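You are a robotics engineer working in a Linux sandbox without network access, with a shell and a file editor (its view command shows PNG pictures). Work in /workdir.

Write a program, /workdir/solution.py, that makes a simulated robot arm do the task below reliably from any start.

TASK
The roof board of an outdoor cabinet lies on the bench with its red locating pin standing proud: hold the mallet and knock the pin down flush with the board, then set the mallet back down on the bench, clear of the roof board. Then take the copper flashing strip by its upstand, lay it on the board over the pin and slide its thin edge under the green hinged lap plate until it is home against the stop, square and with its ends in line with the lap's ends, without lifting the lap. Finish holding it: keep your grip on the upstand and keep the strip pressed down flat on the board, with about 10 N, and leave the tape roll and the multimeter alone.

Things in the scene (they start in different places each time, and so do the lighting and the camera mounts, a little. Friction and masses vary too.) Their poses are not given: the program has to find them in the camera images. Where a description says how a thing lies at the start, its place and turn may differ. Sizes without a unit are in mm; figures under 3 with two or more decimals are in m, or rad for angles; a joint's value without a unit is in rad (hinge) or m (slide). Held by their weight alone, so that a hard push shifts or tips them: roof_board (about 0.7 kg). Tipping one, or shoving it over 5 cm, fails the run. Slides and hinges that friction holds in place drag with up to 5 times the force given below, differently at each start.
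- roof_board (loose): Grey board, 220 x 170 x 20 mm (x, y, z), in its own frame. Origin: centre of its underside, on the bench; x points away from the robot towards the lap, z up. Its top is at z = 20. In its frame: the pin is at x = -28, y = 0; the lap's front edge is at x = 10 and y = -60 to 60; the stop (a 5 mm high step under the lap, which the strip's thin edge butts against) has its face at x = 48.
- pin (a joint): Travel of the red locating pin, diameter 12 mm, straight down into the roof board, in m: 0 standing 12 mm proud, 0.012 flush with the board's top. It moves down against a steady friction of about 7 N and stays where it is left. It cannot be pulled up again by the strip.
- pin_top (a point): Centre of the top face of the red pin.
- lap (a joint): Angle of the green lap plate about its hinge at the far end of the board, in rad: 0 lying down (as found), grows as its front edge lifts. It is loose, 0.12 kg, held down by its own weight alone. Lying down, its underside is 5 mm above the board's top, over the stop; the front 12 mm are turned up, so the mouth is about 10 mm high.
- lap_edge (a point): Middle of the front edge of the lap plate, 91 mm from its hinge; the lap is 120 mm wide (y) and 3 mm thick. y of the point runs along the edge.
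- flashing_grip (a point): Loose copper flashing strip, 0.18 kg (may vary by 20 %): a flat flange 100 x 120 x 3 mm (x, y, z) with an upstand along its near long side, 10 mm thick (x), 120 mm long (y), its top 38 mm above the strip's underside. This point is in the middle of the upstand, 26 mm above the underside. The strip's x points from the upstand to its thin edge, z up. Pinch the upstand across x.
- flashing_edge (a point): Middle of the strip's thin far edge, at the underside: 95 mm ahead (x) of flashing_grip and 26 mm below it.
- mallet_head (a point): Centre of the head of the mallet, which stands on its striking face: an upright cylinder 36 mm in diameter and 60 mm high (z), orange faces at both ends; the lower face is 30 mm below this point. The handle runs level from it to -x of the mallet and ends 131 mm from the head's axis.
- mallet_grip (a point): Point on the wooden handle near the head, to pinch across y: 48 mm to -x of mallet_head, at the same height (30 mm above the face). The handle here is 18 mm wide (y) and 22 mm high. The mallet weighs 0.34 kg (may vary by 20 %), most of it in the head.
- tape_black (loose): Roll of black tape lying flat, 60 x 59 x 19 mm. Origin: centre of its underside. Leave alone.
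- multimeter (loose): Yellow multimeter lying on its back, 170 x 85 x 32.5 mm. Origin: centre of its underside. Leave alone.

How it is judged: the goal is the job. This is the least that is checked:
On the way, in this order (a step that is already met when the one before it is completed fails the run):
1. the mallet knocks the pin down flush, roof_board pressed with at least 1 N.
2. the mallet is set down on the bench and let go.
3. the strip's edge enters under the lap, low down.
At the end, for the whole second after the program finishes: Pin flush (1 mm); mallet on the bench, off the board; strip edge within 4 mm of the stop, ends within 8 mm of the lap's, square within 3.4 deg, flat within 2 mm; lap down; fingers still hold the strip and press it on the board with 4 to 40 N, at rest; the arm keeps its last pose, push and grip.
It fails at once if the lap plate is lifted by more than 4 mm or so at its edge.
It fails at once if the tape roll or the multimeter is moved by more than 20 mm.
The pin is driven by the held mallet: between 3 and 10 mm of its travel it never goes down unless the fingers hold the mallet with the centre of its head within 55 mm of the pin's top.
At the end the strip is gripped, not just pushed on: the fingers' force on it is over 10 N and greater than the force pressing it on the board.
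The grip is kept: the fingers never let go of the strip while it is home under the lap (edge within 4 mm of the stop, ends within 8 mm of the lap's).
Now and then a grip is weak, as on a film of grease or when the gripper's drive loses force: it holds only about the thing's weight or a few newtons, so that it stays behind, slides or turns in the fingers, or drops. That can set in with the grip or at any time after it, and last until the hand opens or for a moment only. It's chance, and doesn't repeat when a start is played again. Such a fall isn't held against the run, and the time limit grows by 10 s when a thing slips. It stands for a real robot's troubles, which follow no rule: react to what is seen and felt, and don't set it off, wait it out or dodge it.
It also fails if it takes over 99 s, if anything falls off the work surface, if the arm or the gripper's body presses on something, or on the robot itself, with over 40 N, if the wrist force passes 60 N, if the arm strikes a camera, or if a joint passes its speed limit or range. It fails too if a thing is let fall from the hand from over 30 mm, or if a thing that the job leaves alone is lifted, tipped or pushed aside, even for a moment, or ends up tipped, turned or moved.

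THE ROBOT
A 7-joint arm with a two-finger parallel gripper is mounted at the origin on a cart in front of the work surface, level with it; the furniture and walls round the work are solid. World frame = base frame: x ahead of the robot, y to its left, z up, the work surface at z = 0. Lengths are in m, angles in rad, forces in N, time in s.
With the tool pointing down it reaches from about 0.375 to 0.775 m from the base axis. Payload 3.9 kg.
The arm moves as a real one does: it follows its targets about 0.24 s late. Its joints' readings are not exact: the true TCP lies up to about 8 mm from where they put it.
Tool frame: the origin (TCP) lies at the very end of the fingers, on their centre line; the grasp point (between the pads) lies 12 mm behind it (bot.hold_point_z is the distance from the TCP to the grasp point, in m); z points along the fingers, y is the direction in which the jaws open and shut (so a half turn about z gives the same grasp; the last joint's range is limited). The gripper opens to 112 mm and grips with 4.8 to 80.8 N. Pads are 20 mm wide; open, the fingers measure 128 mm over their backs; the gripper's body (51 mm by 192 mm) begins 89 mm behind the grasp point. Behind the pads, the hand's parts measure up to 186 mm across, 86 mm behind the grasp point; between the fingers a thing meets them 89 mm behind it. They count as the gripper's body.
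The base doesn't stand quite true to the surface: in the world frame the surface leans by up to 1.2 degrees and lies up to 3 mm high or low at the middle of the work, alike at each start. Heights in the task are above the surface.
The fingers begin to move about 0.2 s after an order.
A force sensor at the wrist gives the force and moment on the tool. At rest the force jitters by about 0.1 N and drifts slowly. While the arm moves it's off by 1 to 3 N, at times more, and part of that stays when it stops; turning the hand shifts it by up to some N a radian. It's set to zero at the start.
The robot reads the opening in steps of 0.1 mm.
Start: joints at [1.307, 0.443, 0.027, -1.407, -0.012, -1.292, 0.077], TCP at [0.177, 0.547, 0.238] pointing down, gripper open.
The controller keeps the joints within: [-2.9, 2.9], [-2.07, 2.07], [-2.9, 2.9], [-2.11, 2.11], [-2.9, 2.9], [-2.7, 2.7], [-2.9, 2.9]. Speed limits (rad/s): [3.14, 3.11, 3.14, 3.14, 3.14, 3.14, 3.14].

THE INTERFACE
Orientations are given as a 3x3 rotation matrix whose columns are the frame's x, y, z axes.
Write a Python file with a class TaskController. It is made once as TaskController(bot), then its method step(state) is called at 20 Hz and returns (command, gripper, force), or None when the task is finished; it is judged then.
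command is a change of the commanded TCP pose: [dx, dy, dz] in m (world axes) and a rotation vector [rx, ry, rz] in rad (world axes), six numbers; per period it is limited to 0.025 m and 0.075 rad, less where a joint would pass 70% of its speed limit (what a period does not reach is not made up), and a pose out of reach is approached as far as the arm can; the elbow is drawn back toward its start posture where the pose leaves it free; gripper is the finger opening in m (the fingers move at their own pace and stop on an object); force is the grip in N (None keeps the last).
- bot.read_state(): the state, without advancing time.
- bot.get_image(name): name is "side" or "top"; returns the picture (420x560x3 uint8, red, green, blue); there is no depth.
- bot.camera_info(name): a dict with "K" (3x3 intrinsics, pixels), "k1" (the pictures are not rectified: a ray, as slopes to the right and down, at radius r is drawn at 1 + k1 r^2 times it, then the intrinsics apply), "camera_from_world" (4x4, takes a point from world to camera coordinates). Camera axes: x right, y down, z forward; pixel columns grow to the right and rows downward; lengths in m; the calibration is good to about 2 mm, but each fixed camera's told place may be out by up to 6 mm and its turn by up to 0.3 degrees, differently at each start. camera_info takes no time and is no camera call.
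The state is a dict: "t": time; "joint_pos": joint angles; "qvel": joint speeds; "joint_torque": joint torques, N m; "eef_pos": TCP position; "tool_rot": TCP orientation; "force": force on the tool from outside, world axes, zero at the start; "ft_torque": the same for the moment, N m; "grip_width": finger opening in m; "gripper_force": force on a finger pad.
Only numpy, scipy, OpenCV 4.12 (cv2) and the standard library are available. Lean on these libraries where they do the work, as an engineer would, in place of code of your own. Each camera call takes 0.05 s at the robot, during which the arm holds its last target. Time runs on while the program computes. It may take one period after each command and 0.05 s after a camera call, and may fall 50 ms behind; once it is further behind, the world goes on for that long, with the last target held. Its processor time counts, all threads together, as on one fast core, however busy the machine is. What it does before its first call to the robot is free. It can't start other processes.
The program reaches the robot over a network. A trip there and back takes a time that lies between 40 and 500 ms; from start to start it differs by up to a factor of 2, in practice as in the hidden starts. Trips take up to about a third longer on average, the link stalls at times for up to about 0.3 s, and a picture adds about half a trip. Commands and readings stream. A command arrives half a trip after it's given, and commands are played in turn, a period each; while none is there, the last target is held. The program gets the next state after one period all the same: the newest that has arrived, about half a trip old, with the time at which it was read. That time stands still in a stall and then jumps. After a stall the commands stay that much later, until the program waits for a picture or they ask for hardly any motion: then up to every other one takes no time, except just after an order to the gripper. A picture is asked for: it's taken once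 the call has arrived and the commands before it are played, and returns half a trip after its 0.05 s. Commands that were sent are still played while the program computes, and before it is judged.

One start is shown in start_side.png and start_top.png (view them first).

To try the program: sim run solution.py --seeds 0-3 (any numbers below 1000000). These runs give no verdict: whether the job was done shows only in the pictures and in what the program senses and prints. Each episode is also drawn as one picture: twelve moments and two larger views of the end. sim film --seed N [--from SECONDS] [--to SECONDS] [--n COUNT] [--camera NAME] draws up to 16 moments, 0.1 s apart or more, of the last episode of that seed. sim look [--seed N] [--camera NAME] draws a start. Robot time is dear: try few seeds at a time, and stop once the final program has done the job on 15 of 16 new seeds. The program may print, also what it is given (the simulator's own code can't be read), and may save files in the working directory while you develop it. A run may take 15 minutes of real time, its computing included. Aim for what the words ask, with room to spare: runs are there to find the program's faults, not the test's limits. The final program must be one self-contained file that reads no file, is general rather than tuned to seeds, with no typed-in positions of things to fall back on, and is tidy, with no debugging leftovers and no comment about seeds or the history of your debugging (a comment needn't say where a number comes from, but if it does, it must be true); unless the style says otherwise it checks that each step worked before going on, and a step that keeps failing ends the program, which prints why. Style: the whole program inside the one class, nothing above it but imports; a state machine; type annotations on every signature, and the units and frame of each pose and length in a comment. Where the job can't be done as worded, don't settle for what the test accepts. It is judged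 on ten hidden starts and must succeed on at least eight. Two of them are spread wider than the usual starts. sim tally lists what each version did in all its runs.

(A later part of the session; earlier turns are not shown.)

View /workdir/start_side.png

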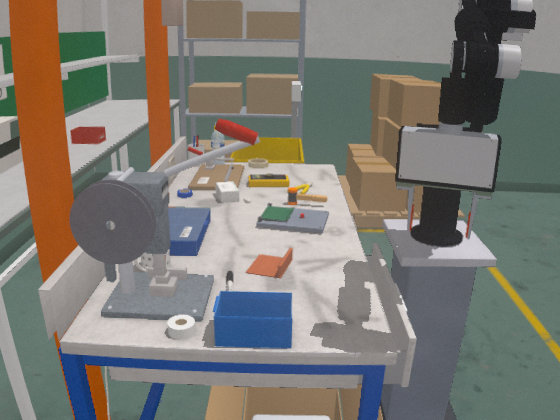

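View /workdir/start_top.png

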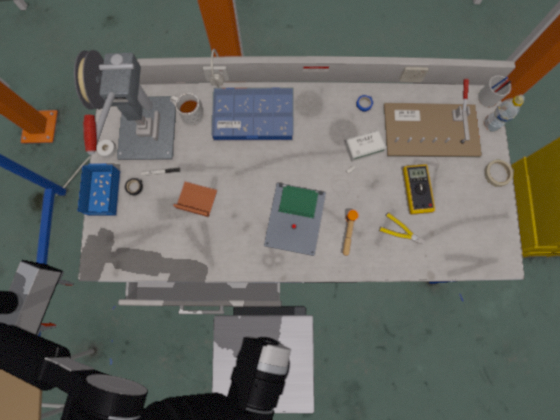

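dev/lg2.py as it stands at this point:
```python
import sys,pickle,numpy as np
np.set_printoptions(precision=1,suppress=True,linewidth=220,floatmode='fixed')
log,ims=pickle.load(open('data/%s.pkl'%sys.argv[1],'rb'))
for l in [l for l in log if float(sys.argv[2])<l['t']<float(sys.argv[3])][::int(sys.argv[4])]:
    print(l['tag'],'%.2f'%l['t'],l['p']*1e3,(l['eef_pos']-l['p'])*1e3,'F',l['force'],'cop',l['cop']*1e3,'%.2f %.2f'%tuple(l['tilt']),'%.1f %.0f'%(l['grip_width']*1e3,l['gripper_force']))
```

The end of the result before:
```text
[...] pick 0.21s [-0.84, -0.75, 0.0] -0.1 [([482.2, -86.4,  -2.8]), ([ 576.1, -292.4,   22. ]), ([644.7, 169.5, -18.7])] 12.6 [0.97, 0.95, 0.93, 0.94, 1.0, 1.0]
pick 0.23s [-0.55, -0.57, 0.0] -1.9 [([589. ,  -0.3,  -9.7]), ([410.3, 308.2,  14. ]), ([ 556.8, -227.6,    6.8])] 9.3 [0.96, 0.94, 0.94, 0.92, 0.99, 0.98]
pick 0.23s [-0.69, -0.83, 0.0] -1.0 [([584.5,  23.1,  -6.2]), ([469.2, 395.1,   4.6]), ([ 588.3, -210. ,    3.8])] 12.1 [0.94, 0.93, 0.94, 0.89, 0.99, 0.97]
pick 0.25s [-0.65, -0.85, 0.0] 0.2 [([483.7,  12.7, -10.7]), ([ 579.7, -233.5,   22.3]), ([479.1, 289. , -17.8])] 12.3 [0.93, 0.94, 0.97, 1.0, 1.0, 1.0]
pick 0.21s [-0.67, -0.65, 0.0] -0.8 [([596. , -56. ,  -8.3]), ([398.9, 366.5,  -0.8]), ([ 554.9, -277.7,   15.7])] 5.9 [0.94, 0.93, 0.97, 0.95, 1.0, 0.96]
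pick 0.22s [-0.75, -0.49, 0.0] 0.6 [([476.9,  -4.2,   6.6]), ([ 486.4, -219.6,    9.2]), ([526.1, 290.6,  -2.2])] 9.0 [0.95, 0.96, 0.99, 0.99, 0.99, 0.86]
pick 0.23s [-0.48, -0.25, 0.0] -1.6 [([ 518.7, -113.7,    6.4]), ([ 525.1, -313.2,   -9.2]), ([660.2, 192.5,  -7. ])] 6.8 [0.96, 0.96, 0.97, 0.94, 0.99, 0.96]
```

```bash
cd /workdir; sim run dev/w.py --seeds 4-11 | grep -v "drawn\|printed\|  red "
```

```text
seed 4: ran (68.76 s, 0.19 s of it while the program computed)
  peaks (forces smoothed over 0.04 s; joint_speed as a share of its limit): {'wrist_N': 23.95, 'joint_speed': 0.23}
      11.2 aim mallet [-1.9 -3.8 -1.8] [-0.2  1.2  0.6] 0.93
      touch after 5.2
      blow cmd 4.5 reached 1.5 F 12.0
      blow cmd 7.9 reached 4.5 F 12.0
      blow cmd 11.9 reached 8.7 F 12.0
      blow cmd 15.9 reached 12.8 F 14.7
      blow cmd 17.1 reached 13.2 F 21.3
      27.1 knock mallet [ 0.3 -2.9 -1.2] [-0.2  1.1  0.5] 1.00
      touch after 1.0
      47.6 lay strip [-4.  -6.7 -1.8] [-0.3  0.3 -0.1] 0.96
      touch after 5.7
      54.1 insert strip [-0.4  1.4 -0. ] [-0.  -0.3 -0.2] 1.00
         err [52.3 -1.4  0.3] F [-1.6  1.2 10.9] cop [-12.   20.3] tilt [-0.9  0.3]
      58.3 insert strip [-0.3 -0.7 -0. ] [-0.  -0.  -0.1] 1.00
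         err [7.8 0.3 0.2] F [-0.3 -0.2  0.8] cop [16.5 34.4] tilt [-0.9  0.4]
      67.0 press strip [ 0.2  0.6 -0. ] [-0.  -0.2  0.2] 1.00
         err [-1.6 -0.8 -0.1] F [-6.3  2.6  9.2] cop [-6.5  7.9] tilt [-0.2  0.4]
    Done: -1.6 mm from the stop, -0.8 mm off line, -0.1 deg off square, pressed with 9.0 N.
    pick@1 aim@7 knock@14 put_away@27 pick@35 lay@44 insert@53 press@60 done@67
    LOG r410_308 q7 1.83
seed 5: ran (63.3 s, 0.21 s of it while the program computed)
  peaks (forces smoothed over 0.04 s; joint_speed as a share of its limit): {'wrist_N': 21.01, 'joint_speed': 0.23}
      14.5 aim mallet [ 2.2 -5.1 -0.8] [ 0.1  0.7 -0. ] 0.96
      touch after 6.1
      blow cmd 4.5 reached 1.8 F 11.9
      blow cmd 8.4 reached 5.3 F 11.9
      blow cmd 12.4 reached 9.3 F 12.0
      blow cmd 16.4 reached 13.0 F 18.9
      25.5 knock mallet [ 0.  -0.1 -0.4] [-0.5  1.  -0.2] 0.96
      touch after 0.0
      44.8 lay strip [-4.1  1.2 -3.4] [ 0.3  1.  -0.4] 0.99
      touch after 6.4
      49.7 insert strip [ 0.3 -0.4 -0. ] [-0.  -0.2  0.1] 1.00
         err [51.5  0.2 -0.1] F [0.2 0.3 5.9] cop [  1.1 -40.4] tilt [-0.9 -0. ]
      53.6 insert strip [-0.4 -0.5 -0. ] [-0.  -0.1 -0.1] 1.00
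         err [ 8.  -0.1 -0.1] F [-0.9  0.1  3.5] cop [16.3  2.7] tilt [-0.9 -0.4]
      61.6 press strip [ 0.1  0.1 -0. ] [-0.  -0.1  0. ] 1.00
         err [-1.6 -0.1 -0.1] F [-8.2 -0.4 13. ] cop [-17.9  -1.7] tilt [-0.4 -0.4]
    Done: -1.6 mm from the stop, -0.1 mm off line, -0.1 deg off square, pressed with 13.2 N.
    pick@1 aim@11 knock@15 put_away@26 pick@31 lay@40 insert@49 press@56 done@62
    LOG r502_362 q7 1.53
seed 6: ran (70.91 s, 0.21 s of it while the program computed)
  peaks (forces smoothed over 0.04 s; joint_speed as a share of its limit): {'wrist_N': 22.5, 'joint_speed': 0.41}
      14.6 aim mallet [ 2.9 -6.7 -1.5] [0.7 0.3 0.7] 0.97
      touch after 5.6
      blow cmd 4.5 reached 2.4 F 12.1
      blow cmd 8.5 reached 5.8 F 11.9
      blow cmd 12.5 reached 9.8 F 12.0
      blow cmd 15.7 reached 12.9 F 15.9
      blow cmd 16.3 reached 13.4 F 25.1
      29.1 knock mallet [-0.1 -0.   0. ] [0.2 0.6 0. ] 1.00
      touch after 0.0
      48.9 lay strip [-2.7  2.3 -0.7] [0.1 0.2 0.7] 0.96
      touch after 6.0
      55.0 insert strip [-0.6 -0.5 -0. ] [-0.  -0.4  0.2] 1.00
         err [52.9  0.1 -0.1] F [ 1.1 -0.4  6.1] cop [ -1.6 -29.4] tilt [-0.9 -0.1]
      59.4 insert strip [-0.6 -0.3 -0. ] [-0.  -0.1  0.1] 1.00
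         err [ 7.7 -0.3 -0.3] F [-0.9  0.1  4.2] cop [  2. -31.] tilt [-0.9 -0.2]
      69.1 press strip [ 0.   0.6 -0. ] [-0.  -0.1  0.3] 1.00
         err [-1.1 -0.7 -0.6] F [-6.6  2.1 11.7] cop [-31.3   1.8] tilt [-0.1 -0.3]
    Done: -1.1 mm from the stop, -0.7 mm off line, -0.6 deg off square, pressed with 11.9 N.
    pick@1 aim@11 knock@16 put_away@29 pick@34 lay@45 insert@54 press@61 done@69
    LOG r576_292 q7 2.32
seed 7: ran (78.55 s, 0.21 s of it while the program computed)
  peaks (forces smoothed over 0.04 s; joint_speed as a share of its limit): {'wrist_N': 26.51, 'joint_speed': 0.19}
      13.5 aim mallet [-6.3 -2.5 -3. ] [-0.2  8.6  0.7] 0.56
    13.5 s, aim (mallet): it does not sit right in the hand; next: recover
      17.1 recover mallet [-3.  -4.8  0. ] [-0.   0.  -0.6] 0.95
    19.5 s, pick (mallet): the fingers lost their hold; next: recover
      22.8 recover mallet [ 0.6 -5.2  0. ] [-0.   0.  -0.3] 0.98
      27.9 aim mallet [ 0.  -6.3 -1.6] [-0.3  1.2  0.7] 0.96
      touch after 6.1
      blow cmd 4.5 reached 2.1 F 8.6
      blow cmd 8.5 reached 5.8 F 8.6
      blow cmd 12.5 reached 9.9 F 8.6
      blow cmd 16.0 reached 12.8 F 18.1
      40.2 knock mallet [ 0.3 -0.4 -0.3] [-0.4  1.2  0.3] 0.98
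      touch after 0.1
      58.9 lay strip [ 1.9 -5.3 -2. ] [-0.2  0.1 -0.1] 0.96
      touch after 6.3
      64.2 insert strip [ 0.   2.2 -0. ] [-0.  -0.3 -0.2] 1.00
         err [51.9 -2.5  0.2] F [-1.7  0.3  8.5] cop [-21.6  19.5] tilt [-0.9  0. ]
      68.4 insert strip [-0.3 -0.4  0. ] [0.  0.1 0. ] 1.00
         err [ 7.6 -0.2 -0.1] F [-0.1  0.1  0.6] cop [-8.8  1.3] tilt [-0.9  0.1]
      76.8 press strip [ 0.5  0.7 -0. ] [-0.  -0.3  0.4] 1.00
         err [-1.8 -0.3 -0.4] F [-7.3  1.4  9.2] cop [-15.7   0.2] tilt [-0.3  0.2]
    Done: -1.8 mm from the stop, -0.3 mm off line, -0.4 deg off square, pressed with 9.2 N.
    pick@1 aim@9 recover@13 pick@17 recover@20 pick@23 aim@26 knock@29 put_away@40 pick@46 lay@55 insert@63 press@70 done@77
    LOG r469_395 q7 1.81
seed 8: ran (69.09 s, 0.18 s of it while the program computed)
  peaks (forces smoothed over 0.04 s; joint_speed as a share of its limit): {'wrist_N': 22.6, 'joint_speed': 0.42}
      14.2 aim mallet [ 2.9 -8.7 -2.9] [0.7 0.6 1.4] 0.97
      touch after 7.2
      blow cmd 4.5 reached 2.1 F 12.0
      blow cmd 8.5 reached 5.8 F 11.8
      blow cmd 12.5 reached 9.9 F 11.6
      blow cmd 15.5 reached 13.0 F 14.9
      blow cmd 16.1 reached 13.4 F 21.5
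      28.7 knock mallet [-0.2  1.3  0.3] [-0.5  1.   0.4] 0.96
      touch after 0.0
      49.0 lay strip [-4.2  2.8 -0.5] [ 0.1 -0.   0.5] 0.92
      touch after 4.9
      54.2 insert strip [-1.3 -1.6 -0. ] [ 0.  -0.3 -0. ] 1.00
         err [53.6  1.1 -0. ] F [ 0.7 -0.5  5.3] cop [ -0.7 -31.3] tilt [-0.9 -0.1]
      58.6 insert strip [-0.1 -1.5 -0. ] [ 0.  -0.1 -0.4] 1.00
         err [8.  1.3 0.2] F [-0.7 -0.5  4.3] cop [ 4.2 -1.8] tilt [-0.9 -0.2]
      67.3 press strip [ 0.  -0.1 -0. ] [ 0.  -0.2 -0.1] 1.00
         err [-1.6 -0.2  0.1] F [-6.8 -0.2  9.8] cop [-7.8 -2.1] tilt [-0.3 -0.2]
    Done: -1.6 mm from the stop, -0.2 mm off line, 0.1 deg off square, pressed with 9.7 N.
    pick@1 aim@11 knock@15 put_away@29 pick@35 lay@45 insert@53 press@61 done@67
    LOG r486_219 q7 2.26
seed 9: ran (65.32 s, 0.21 s of it while the program computed)
  peaks (forces smoothed over 0.04 s; joint_speed as a share of its limit): {'wrist_N': 19.39, 'joint_speed': 0.42}
      13.9 aim mallet [ 0.7  0.2 -3. ] [0.3 2.9 0.1] 0.97
      touch after 4.5
      blow cmd 4.5 reached 1.9 F 11.8
      blow cmd 8.4 reached 5.5 F 11.5
      blow cmd 12.4 reached 9.4 F 11.8
      blow cmd 16.2 reached 12.8 F 20.9
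      26.1 knock mallet [-0.4  1.8  0.2] [ 0.4  3.1 -0. ] 0.97
      touch after 0.0
      45.2 lay strip [ 1.   1.4 -1.6] [ 0.   0.3 -0.4] 0.93
      touch after 5.3
      50.0 insert strip [ 0.2 -0.6 -0. ] [ 0.  -0.2 -0.2] 1.00
         err [51.2  0.4  0.4] F [-0.2 -0.3  7.1] cop [-20.8  -5.4] tilt [-0.9  0. ]
      54.0 insert strip [ 0.2 -0.4 -0. ] [ 0. -0. -0.] 1.00
         err [8.4 0.3 0. ] F [-0.7 -0.3  3.9] cop [-13.1 -22.4] tilt [-0.9 -0.2]
      63.6 press strip [-0.2  0.6 -0. ] [-0.  -0.2  0. ] 1.00
         err [-1.1 -1.9 -0.3] F [-7.5 -2.1  9. ] cop [-22.1  -2.9] tilt [-0.3 -0.3]
    Done: -1.1 mm from the stop, -1.9 mm off line, -0.3 deg off square, pressed with 9.0 N.
    pick@1 aim@11 knock@16 put_away@26 pick@32 lay@41 insert@49 press@56 done@64
    LOG r525_313 q7 2.11
seed 10: ran (77.11 s, 0.18 s of it while the program computed)
  peaks (forces smoothed over 0.04 s; joint_speed as a share of its limit): {'wrist_N': 34.39, 'joint_speed': 0.25}
      14.3 aim mallet [-4.7 -0.9 -1.6] [-0.5  0.5 -0. ] 0.98
      touch after 4.8
      blow cmd 4.5 reached 1.3 F 11.8
      blow cmd 7.7 reached 4.1 F 11.7
      blow cmd 11.7 reached 8.6 F 12.0
      blow cmd 15.7 reached 12.5 F 16.6
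      blow cmd 16.8 reached 12.6 F 23.9
      29.0 knock mallet [ 0.4 -0.3 -0.8] [-0.4  0.6 -0. ] 0.96
      touch after 0.1
    44.0 s, pick (strip): the fingers lost their hold; next: recover
      47.6 recover strip [-3.3 -2.3  0. ] [-0.  -0.  -0.8] 1.00
      55.1 lay strip [-4.5 -8.3 -2.3] [-0.4  0.  -0.1] 1.00
      touch after 6.0
      62.2 insert strip [ 0.5  1.3 -0. ] [-0.  -0.5  0.1] 0.90
         err [51.  -1.3 -0.1] F [-1.2  0.6  8.1] cop [-2.5 20.6] tilt [-0.9  0.3]
      66.5 insert strip [-0.9 -0.9 -0. ] [-0.  -0.2 -0.5] 1.00
         err [8.2 0.2 0.6] F [-0.2 -0.1  0.5] cop [10.  19.7] tilt [-0.9  0.3]
      75.3 press strip [ 0.8  0.1 -0. ] [-0.  -0.3  0.1] 0.97
         err [-1.6 -0.  -0.1] F [-7.4  0.2 10.7] cop [-9.7  5.2] tilt [-0.1  0.3]
    Done: -1.6 mm from the stop, -0.0 mm off line, -0.1 deg off square, pressed with 10.7 N.
    pick@1 aim@9 knock@15 put_away@29 pick@36 recover@44 pick@48 lay@51 insert@61 press@69 done@75
    LOG r398_366 q7 1.70
seed 11: ran (65.57 s, 0.23 s of it while the program computed)
  peaks (forces smoothed over 0.04 s; joint_speed as a share of its limit): {'wrist_N': 29.04, 'joint_speed': 0.26}
      14.7 aim mallet [ 3.2 -7.2 -0.7] [ 0.   0.6 -0.1] 0.99
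      touch after 5.6
      blow cmd 4.5 reached 1.9 F 11.5
      blow cmd 8.3 reached 5.4 F 11.6
      blow cmd 12.3 reached 9.7 F 11.7
      blow cmd 15.5 reached 12.8 F 21.9
      26.9 knock mallet [-0.1  0.4  0.1] [-0.   0.8 -0.6] 0.96
      touch after 0.4
      45.5 lay strip [-0.8  1.  -1. ] [-0.   0.1  0.3] 0.99
      touch after 4.8
      50.4 insert strip [-1.1 -1.2 -0. ] [-0.  -0.2 -0.1] 1.00
         err [52.4  1.2  0.1] F [-0.5  0.7  7.3] cop [ -6.3 -38.8] tilt [-0.9 -0. ]
      54.9 insert strip [-0.4 -0.7 -0. ] [-0.  -0.1 -0.3] 1.00
         err [8.  0.1 0.3] F [-1.3  0.3  4.6] cop [ 7.2 -6.1] tilt [-0.9 -0.3]
      63.8 press strip [ 0.   0.4 -0. ] [-0.  -0.2 -0. ] 1.00
         err [-0.9 -0.5 -0. ] F [-8.1  1.3 11.7] cop [-13.   -7.9] tilt [-0.2 -0.3]
    Done: -0.9 mm from the stop, -0.5 mm off line, -0.0 deg off square, pressed with 11.8 N.
    pick@1 aim@11 knock@16 put_away@27 pick@33 lay@42 insert@49 press@57 done@64
    LOG r579_233 q7 1.43
8 run
```

```bash
cd /workdir; python3 dev/lg2.py r410_308 59.5 68 5; echo; python3 dev/lg2.py r486_219 60 68 5;echo;python3 dev/lg2.py r398_366 68 76 5; python3 dev/fits.py aim,knock,recover r525_313 r469_395 r576_292 r398_366
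```

View /workdir/pics/z.png

```text
insert 59.51 [546.8  13.3  36.5] [-3.3  0.8  0.7] F [-0.7  0.1  3.2] cop [20.2 11.5] -0.56 0.48 9.7 60
insert 59.73 [548.2  13.1  36.5] [-3.5  0.8  0.6] F [-0.9  0.1  3.4] cop [ 4.7 -3.2] -0.56 0.48 9.7 60
insert 59.99 [548.8  13.0  36.5] [-2.6  0.7  0.6] F [-0.8  0.0  3.4] cop [-3.4 16.3] -0.56 0.48 9.7 60
insert 60.24 [548.8  13.0  36.6] [-1.2  0.5  0.6] F [-1.0  0.0  3.5] cop [17.5  6.1] -0.56 0.48 9.7 60
press 60.52 [548.8  13.0  36.4] [-0.5  0.3  0.8] F [-2.5  0.1  4.7] cop [ 5.1 13.0] -0.56 0.48 9.7 60
press 60.75 [548.8  13.0  36.2] [-0.5  0.2  0.9] F [-3.8 -0.2  5.2] cop [ 8.0 12.4] -0.56 0.48 9.7 60
press 60.99 [548.8  13.0  36.0] [-0.4  0.2  1.0] F [-4.3 -0.4  5.9] cop [ 1.4 10.1] -0.56 0.48 9.7 60
press 61.20 [548.8  13.0  35.9] [-0.4  0.2  1.1] F [-5.1 -0.5  6.4] cop [ 4.3 16.5] -0.53 0.48 9.7 60
press 61.49 [548.8  13.1  35.8] [-0.4  0.2  1.1] F [-5.6 -0.6  7.6] cop [ 6.0 18.8] -0.46 0.48 9.7 60
press 61.73 [548.8  13.1  35.7] [-0.4  0.2  1.2] F [-5.9 -0.7  7.4] cop [ 2.6 18.4] -0.39 0.48 9.7 60
press 62.00 [548.7  13.1  35.5] [-0.4  0.1  1.3] F [-6.0 -0.3  7.4] cop [ 4.2 14.3] -0.31 0.48 9.7 60
press 62.27 [548.7  13.1  35.4] [-0.3  0.1  1.4] F [-7.1 -0.4  7.7] cop [ 4.9 14.9] -0.24 0.48 9.7 60
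press 62.48 [548.7  13.1  35.3] [-0.2  0.0  1.5] F [-8.8 -0.2  8.1] cop [ 2.6 15.3] -0.17 0.48 9.7 60
press 62.76 [548.7  13.1  35.2] [1.0 0.1 1.6] F [-7.3 -0.2  6.3] cop [ 3.2 11.0] -0.10 0.48 9.7 60
press 62.96 [548.7  13.1  35.1] [1.1 0.1 1.4] F [-6.7  0.0  7.2] cop [-2.9 12.5] -0.04 0.48 9.7 60
press 63.24 [548.6  13.1  35.0] [1.1 0.1 1.1] F [-7.2  0.1  8.8] cop [-1.2 14.6] 0.03 0.48 9.7 60
press 63.52 [548.6  13.1  34.9] [ 1.1 -0.0  0.9] F [-7.5  0.9 10.1] cop [-5.1 13.8] 0.10 0.48 9.7 60
press 63.76 [548.6  13.1  36.7] [ 1.0 -0.1 -1.1] F [-8.4  1.4 14.7] cop [-21.4  10.9] 0.16 0.48 9.7 60
press 63.98 [548.6  13.1  37.3] [ 1.0 -0.1 -1.9] F [-9.3  2.0 20.6] cop [-47.1   9.5] 0.16 0.48 9.7 60
press 64.27 [548.6  13.1  37.9] [ 1.0 -0.1 -2.6] F [-9.7  2.5 23.8] cop [-51.8   8.5] 0.16 0.48 9.7 60
press 64.49 [548.6  13.1  38.5] [ 1.0 -0.1 -3.2] F [-9.6  2.5 22.9] cop [-51.5   8.1] 0.16 0.48 9.7 60
press 64.75 [548.6  13.1  38.8] [ 1.0 -0.1 -3.5] F [-8.7  2.1 16.4] cop [-35.5   7.2] 0.16 0.48 9.7 60
press 64.96 [548.6  13.1  36.5] [ 1.0 -0.1 -1.0] F [-7.9  1.4 10.3] cop [-10.9   8.6] 0.16 0.48 9.7 60
press 65.27 [548.6  13.1  36.7] [ 1.1 -0.1 -1.0] F [-8.7  1.2  9.6] cop [-7.7  8.4] 0.16 0.48 9.7 60
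press 65.48 [548.6  13.1  36.7] [ 1.1 -0.1 -1.0] F [-6.3  2.9  9.2] cop [-3.3  7.6] 0.16 0.48 9.7 60
press 65.77 [548.6  13.1  36.7] [ 1.1 -0.1 -1.0] F [-6.3  2.7  9.2] cop [-6.2  6.8] 0.16 0.48 9.7 60
press 66.96 [548.6  13.1  36.7] [ 1.1 -0.1 -1.0] F [-6.3  2.6  9.2] cop [-6.5  7.9] 0.37 0.51 9.7 60

insert 60.05 [437.2  -9.3  36.5] [-3.8 -0.7  0.5] F [-0.6 -0.2  3.7] cop [ -3.0 -15.0] -0.54 -0.26 9.7 60
insert 60.27 [437.7  -9.1  36.5] [-3.2 -0.5  0.5] F [-0.7 -0.3  3.5] cop [ -1.2 -13.8] -0.54 -0.26 9.7 60
insert 60.60 [437.7  -9.1  36.5] [-1.3  0.0  0.5] F [-0.5 -0.2  3.1] cop [ -4.8 -22.2] -0.54 -0.26 9.7 60
press 60.85 [437.7  -9.1  36.3] [-0.4  0.1  0.8] F [-1.3 -0.4  3.3] cop [ 18.8 -35.5] -0.54 -0.28 9.7 60
press 61.08 [437.7  -9.1  36.1] [-0.3  0.1  1.0] F [-2.0 -0.9  3.9] cop [  0.6 -13.0] -0.54 -0.28 9.7 60
press 61.35 [437.7  -9.1  35.9] [-0.3  0.1  1.1] F [-2.7 -1.6  4.5] cop [ 0.8 -8.6] -0.54 -0.28 9.7 60
press 61.58 [437.7  -9.1  35.7] [-0.3  0.2  1.3] F [-3.4 -2.0  4.9] cop [  8.0 -14.1] -0.54 -0.28 9.7 60
press 61.85 [437.7  -9.1  35.5] [-0.3  0.3  1.4] F [-3.6 -2.4  5.7] cop [  0.0 -11.8] -0.54 -0.28 9.7 60
press 62.07 [437.7  -9.1  35.3] [-0.4  0.3  1.1] F [-3.2 -2.5  7.8] cop [ 5.2 -6.5] -0.50 -0.28 9.7 60
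press 62.33 [437.7  -9.1  35.2] [-0.5  0.3  1.1] F [-4.6 -2.6  8.3] cop [  3.3 -10.1] -0.43 -0.28 9.7 60
press 62.56 [437.7  -9.1  35.1] [-0.5  0.3  1.2] F [-4.9 -2.9  8.8] cop [ 4.7 -6.5] -0.36 -0.28 9.7 60
press 62.83 [437.7  -9.1  35.0] [-0.3  0.4  1.2] F [-6.8 -3.0  9.6] cop [-3.5 -5.1] -0.29 -0.28 9.7 60
press 63.08 [437.6  -9.2  34.9] [-0.2  0.3  1.3] F [-8.7 -3.4  9.9] cop [-3.8 -4.7] -0.21 -0.28 9.7 60
press 63.35 [437.6  -9.2  34.8] [0.7 0.3 1.4] F [-7.8 -1.5  8.9] cop [-7.6 -6.4] -0.14 -0.28 9.7 60
press 63.58 [437.6  -9.2  34.7] [0.9 0.4 1.3] F [-7.3 -1.8  9.7] cop [-12.7  -1.2] -0.07 -0.28 9.7 60
press 63.84 [437.6  -9.2  34.6] [0.9 0.3 1.1] F [-7.5 -1.1 10.3] cop [-6.6 -3.3] 0.00 -0.28 9.7 60
press 64.09 [437.6  -9.2  36.6] [ 0.9  0.3 -1.1] F [-8.2  0.3 15.2] cop [-25.9  -5.2] 0.06 -0.28 9.7 60
press 64.35 [437.6  -9.2  37.2] [ 0.8  0.3 -1.9] F [-8.7  1.6 20.3] cop [-46.7  -2.5] 0.06 -0.28 9.7 60
press 64.59 [437.6  -9.2  37.8] [ 0.8  0.2 -2.6] F [-8.7  2.6 22.3] cop [-46.1  -2.8] 0.06 -0.28 9.8 60
press 64.81 [437.6  -9.2  38.3] [ 0.8  0.2 -3.2] F [-8.7  2.4 22.0] cop [-48.4  -3.1] 0.06 -0.28 9.8 60
press 65.07 [437.6  -9.2  38.6] [ 0.8  0.2 -3.4] F [-8.3  1.0 12.7] cop [-40.5  -3.8] 0.06 -0.28 9.8 60
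press 65.34 [437.6  -9.2  36.4] [ 0.9  0.3 -1.0] F [-8.8  0.0 10.4] cop [-6.0 -6.6] 0.06 -0.28 9.7 60
press 65.60 [437.6  -9.2  36.5] [ 0.9  0.3 -1.0] F [-9.3 -0.2 10.1] cop [-8.0 -5.8] 0.06 -0.28 9.7 60
press 65.81 [437.6  -9.2  36.5] [ 0.9  0.3 -1.0] F [-6.8 -0.2  9.8] cop [-8.5 -2.4] 0.06 -0.28 9.7 60
press 66.08 [437.6  -9.2  36.5] [ 0.9  0.3 -1.0] F [-6.9 -0.1  9.7] cop [-6.6 -4.8] 0.06 -0.28 9.7 60
press 67.42 [437.6  -9.2  36.5] [ 0.9  0.3 -1.0] F [-6.9  0.0  9.7] cop [-9.6 -4.7] 0.27 -0.30 9.7 60

insert 68.02 [555.4 -42.6  36.7] [-3.7  1.0  0.7] F [-0.4 -0.0  3.3] cop [-1.1 33.4] -0.28 0.43 9.7 60
insert 68.20 [555.7 -42.7  36.7] [-2.9  0.9  0.7] F [-1.1  0.1  3.1] cop [26.4 16.1] -0.28 0.43 9.7 60
press 68.55 [555.7 -42.7  36.7] [-1.3  0.6  0.7] F [-0.8 -0.3  3.5] cop [-0.8 32.2] -0.28 0.43 9.7 60
press 68.72 [555.7 -42.7  36.5] [-0.8  0.4  0.8] F [-2.2  0.1  4.9] cop [ 1.6 15.5] -0.28 0.44 9.7 60
press 69.04 [555.7 -42.7  36.3] [-0.7  0.2  0.9] F [-4.9 -0.0  6.3] cop [ 0.9 15.8] -0.27 0.44 9.7 60
press 69.20 [555.7 -42.7  36.2] [-0.7  0.2  0.9] F [-5.7 -0.1  6.7] cop [-5.4 13.6] -0.21 0.44 9.7 60
press 69.52 [555.7 -42.7  36.1] [-0.6  0.1  1.0] F [-5.7 -0.1  7.4] cop [-10.2  11.7] -0.14 0.44 9.7 60
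press 69.78 [555.7 -42.7  36.0] [-0.6  0.1  1.1] F [-5.9 -0.2  7.2] cop [-11.2  13.1] -0.06 0.44 9.7 60
press 69.97 [555.6 -42.7  35.9] [-0.6  0.1  1.2] F [-5.8 -0.0  7.2] cop [-8.4 14.0] -0.01 0.44 9.7 60
press 70.22 [555.6 -42.7  35.8] [-0.6  0.1  1.3] F [-5.8  0.0  7.3] cop [-9.7 12.2] 0.05 0.44 9.7 60
press 70.52 [555.6 -42.7  35.7] [-0.6  0.1  1.4] F [-5.9 -0.2  7.3] cop [-8.7 18.4] 0.12 0.44 9.7 60
press 70.78 [555.6 -42.7  35.6] [-0.5  0.0  1.5] F [-8.4 -0.6  8.0] cop [-13.7  16.2] 0.19 0.44 9.7 60
press 71.05 [555.6 -42.7  35.5] [-0.6  0.0  1.1] F [-8.5 -0.1  9.5] cop [-7.4 11.3] 0.24 0.44 9.7 60
press 71.22 [555.6 -42.6  35.4] [-0.6  0.0  1.0] F [-8.4 -0.1  9.9] cop [-11.6   8.5] 0.31 0.44 9.7 60
press 71.51 [555.5 -42.6  35.3] [-0.6 -0.1  0.9] F [-8.6  0.5 10.9] cop [-11.0   7.2] 0.38 0.44 9.7 60
press 71.78 [555.5 -42.6  35.2] [-0.7 -0.2  0.7] F [-8.9  0.4 11.8] cop [-11.4   9.9] 0.45 0.44 9.7 60
press 72.05 [555.5 -42.6  37.0] [-0.7 -0.2 -1.3] F [-10.1   1.2  19.4] cop [-33.5   6.4] 0.49 0.44 9.8 60
press 72.30 [555.5 -42.6  37.6] [-0.7 -0.2 -2.1] F [-11.5   1.9  27.6] cop [-51.5   6.6] 0.49 0.44 9.8 60
press 72.55 [555.5 -42.6  38.3] [-0.7 -0.2 -2.8] F [-12.1   2.2  32.6] cop [-60.9   6.8] 0.49 0.44 9.8 60
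press 72.78 [555.5 -42.6  38.9] [-0.7 -0.2 -3.3] F [-8.8  1.2 19.0] cop [-42.9   6.2] 0.49 0.44 9.7 60
press 73.04 [555.5 -42.6  36.7] [-0.7 -0.2 -1.0] F [-7.2  0.3 12.6] cop [-22.8   7.4] 0.49 0.44 9.7 60
press 73.29 [555.5 -42.6  36.9] [-0.6 -0.2 -1.0] F [-7.6 -0.1 10.4] cop [-4.8  8.0] 0.49 0.44 9.7 60
press 73.53 [555.5 -42.6  37.0] [-0.6 -0.2 -1.0] F [-7.7 -0.3 10.1] cop [-6.3  9.3] 0.49 0.44 9.7 60
press 73.70 [555.5 -42.6  36.8] [-0.6 -0.2 -1.0] F [-7.1  0.1 10.4] cop [-4.5  6.5] 0.49 0.44 9.7 60
press 74.06 [555.5 -42.6  36.8] [-0.6 -0.2 -1.0] F [-7.4  0.1 10.6] cop [-7.7  8.9] 0.49 0.44 9.7 60
press 75.39 [555.5 -42.6  36.8] [-0.6 -0.2 -1.0] F [-7.7  0.2 10.7] cop [-8.3  6.3] 0.80 0.48 9.7 60
```

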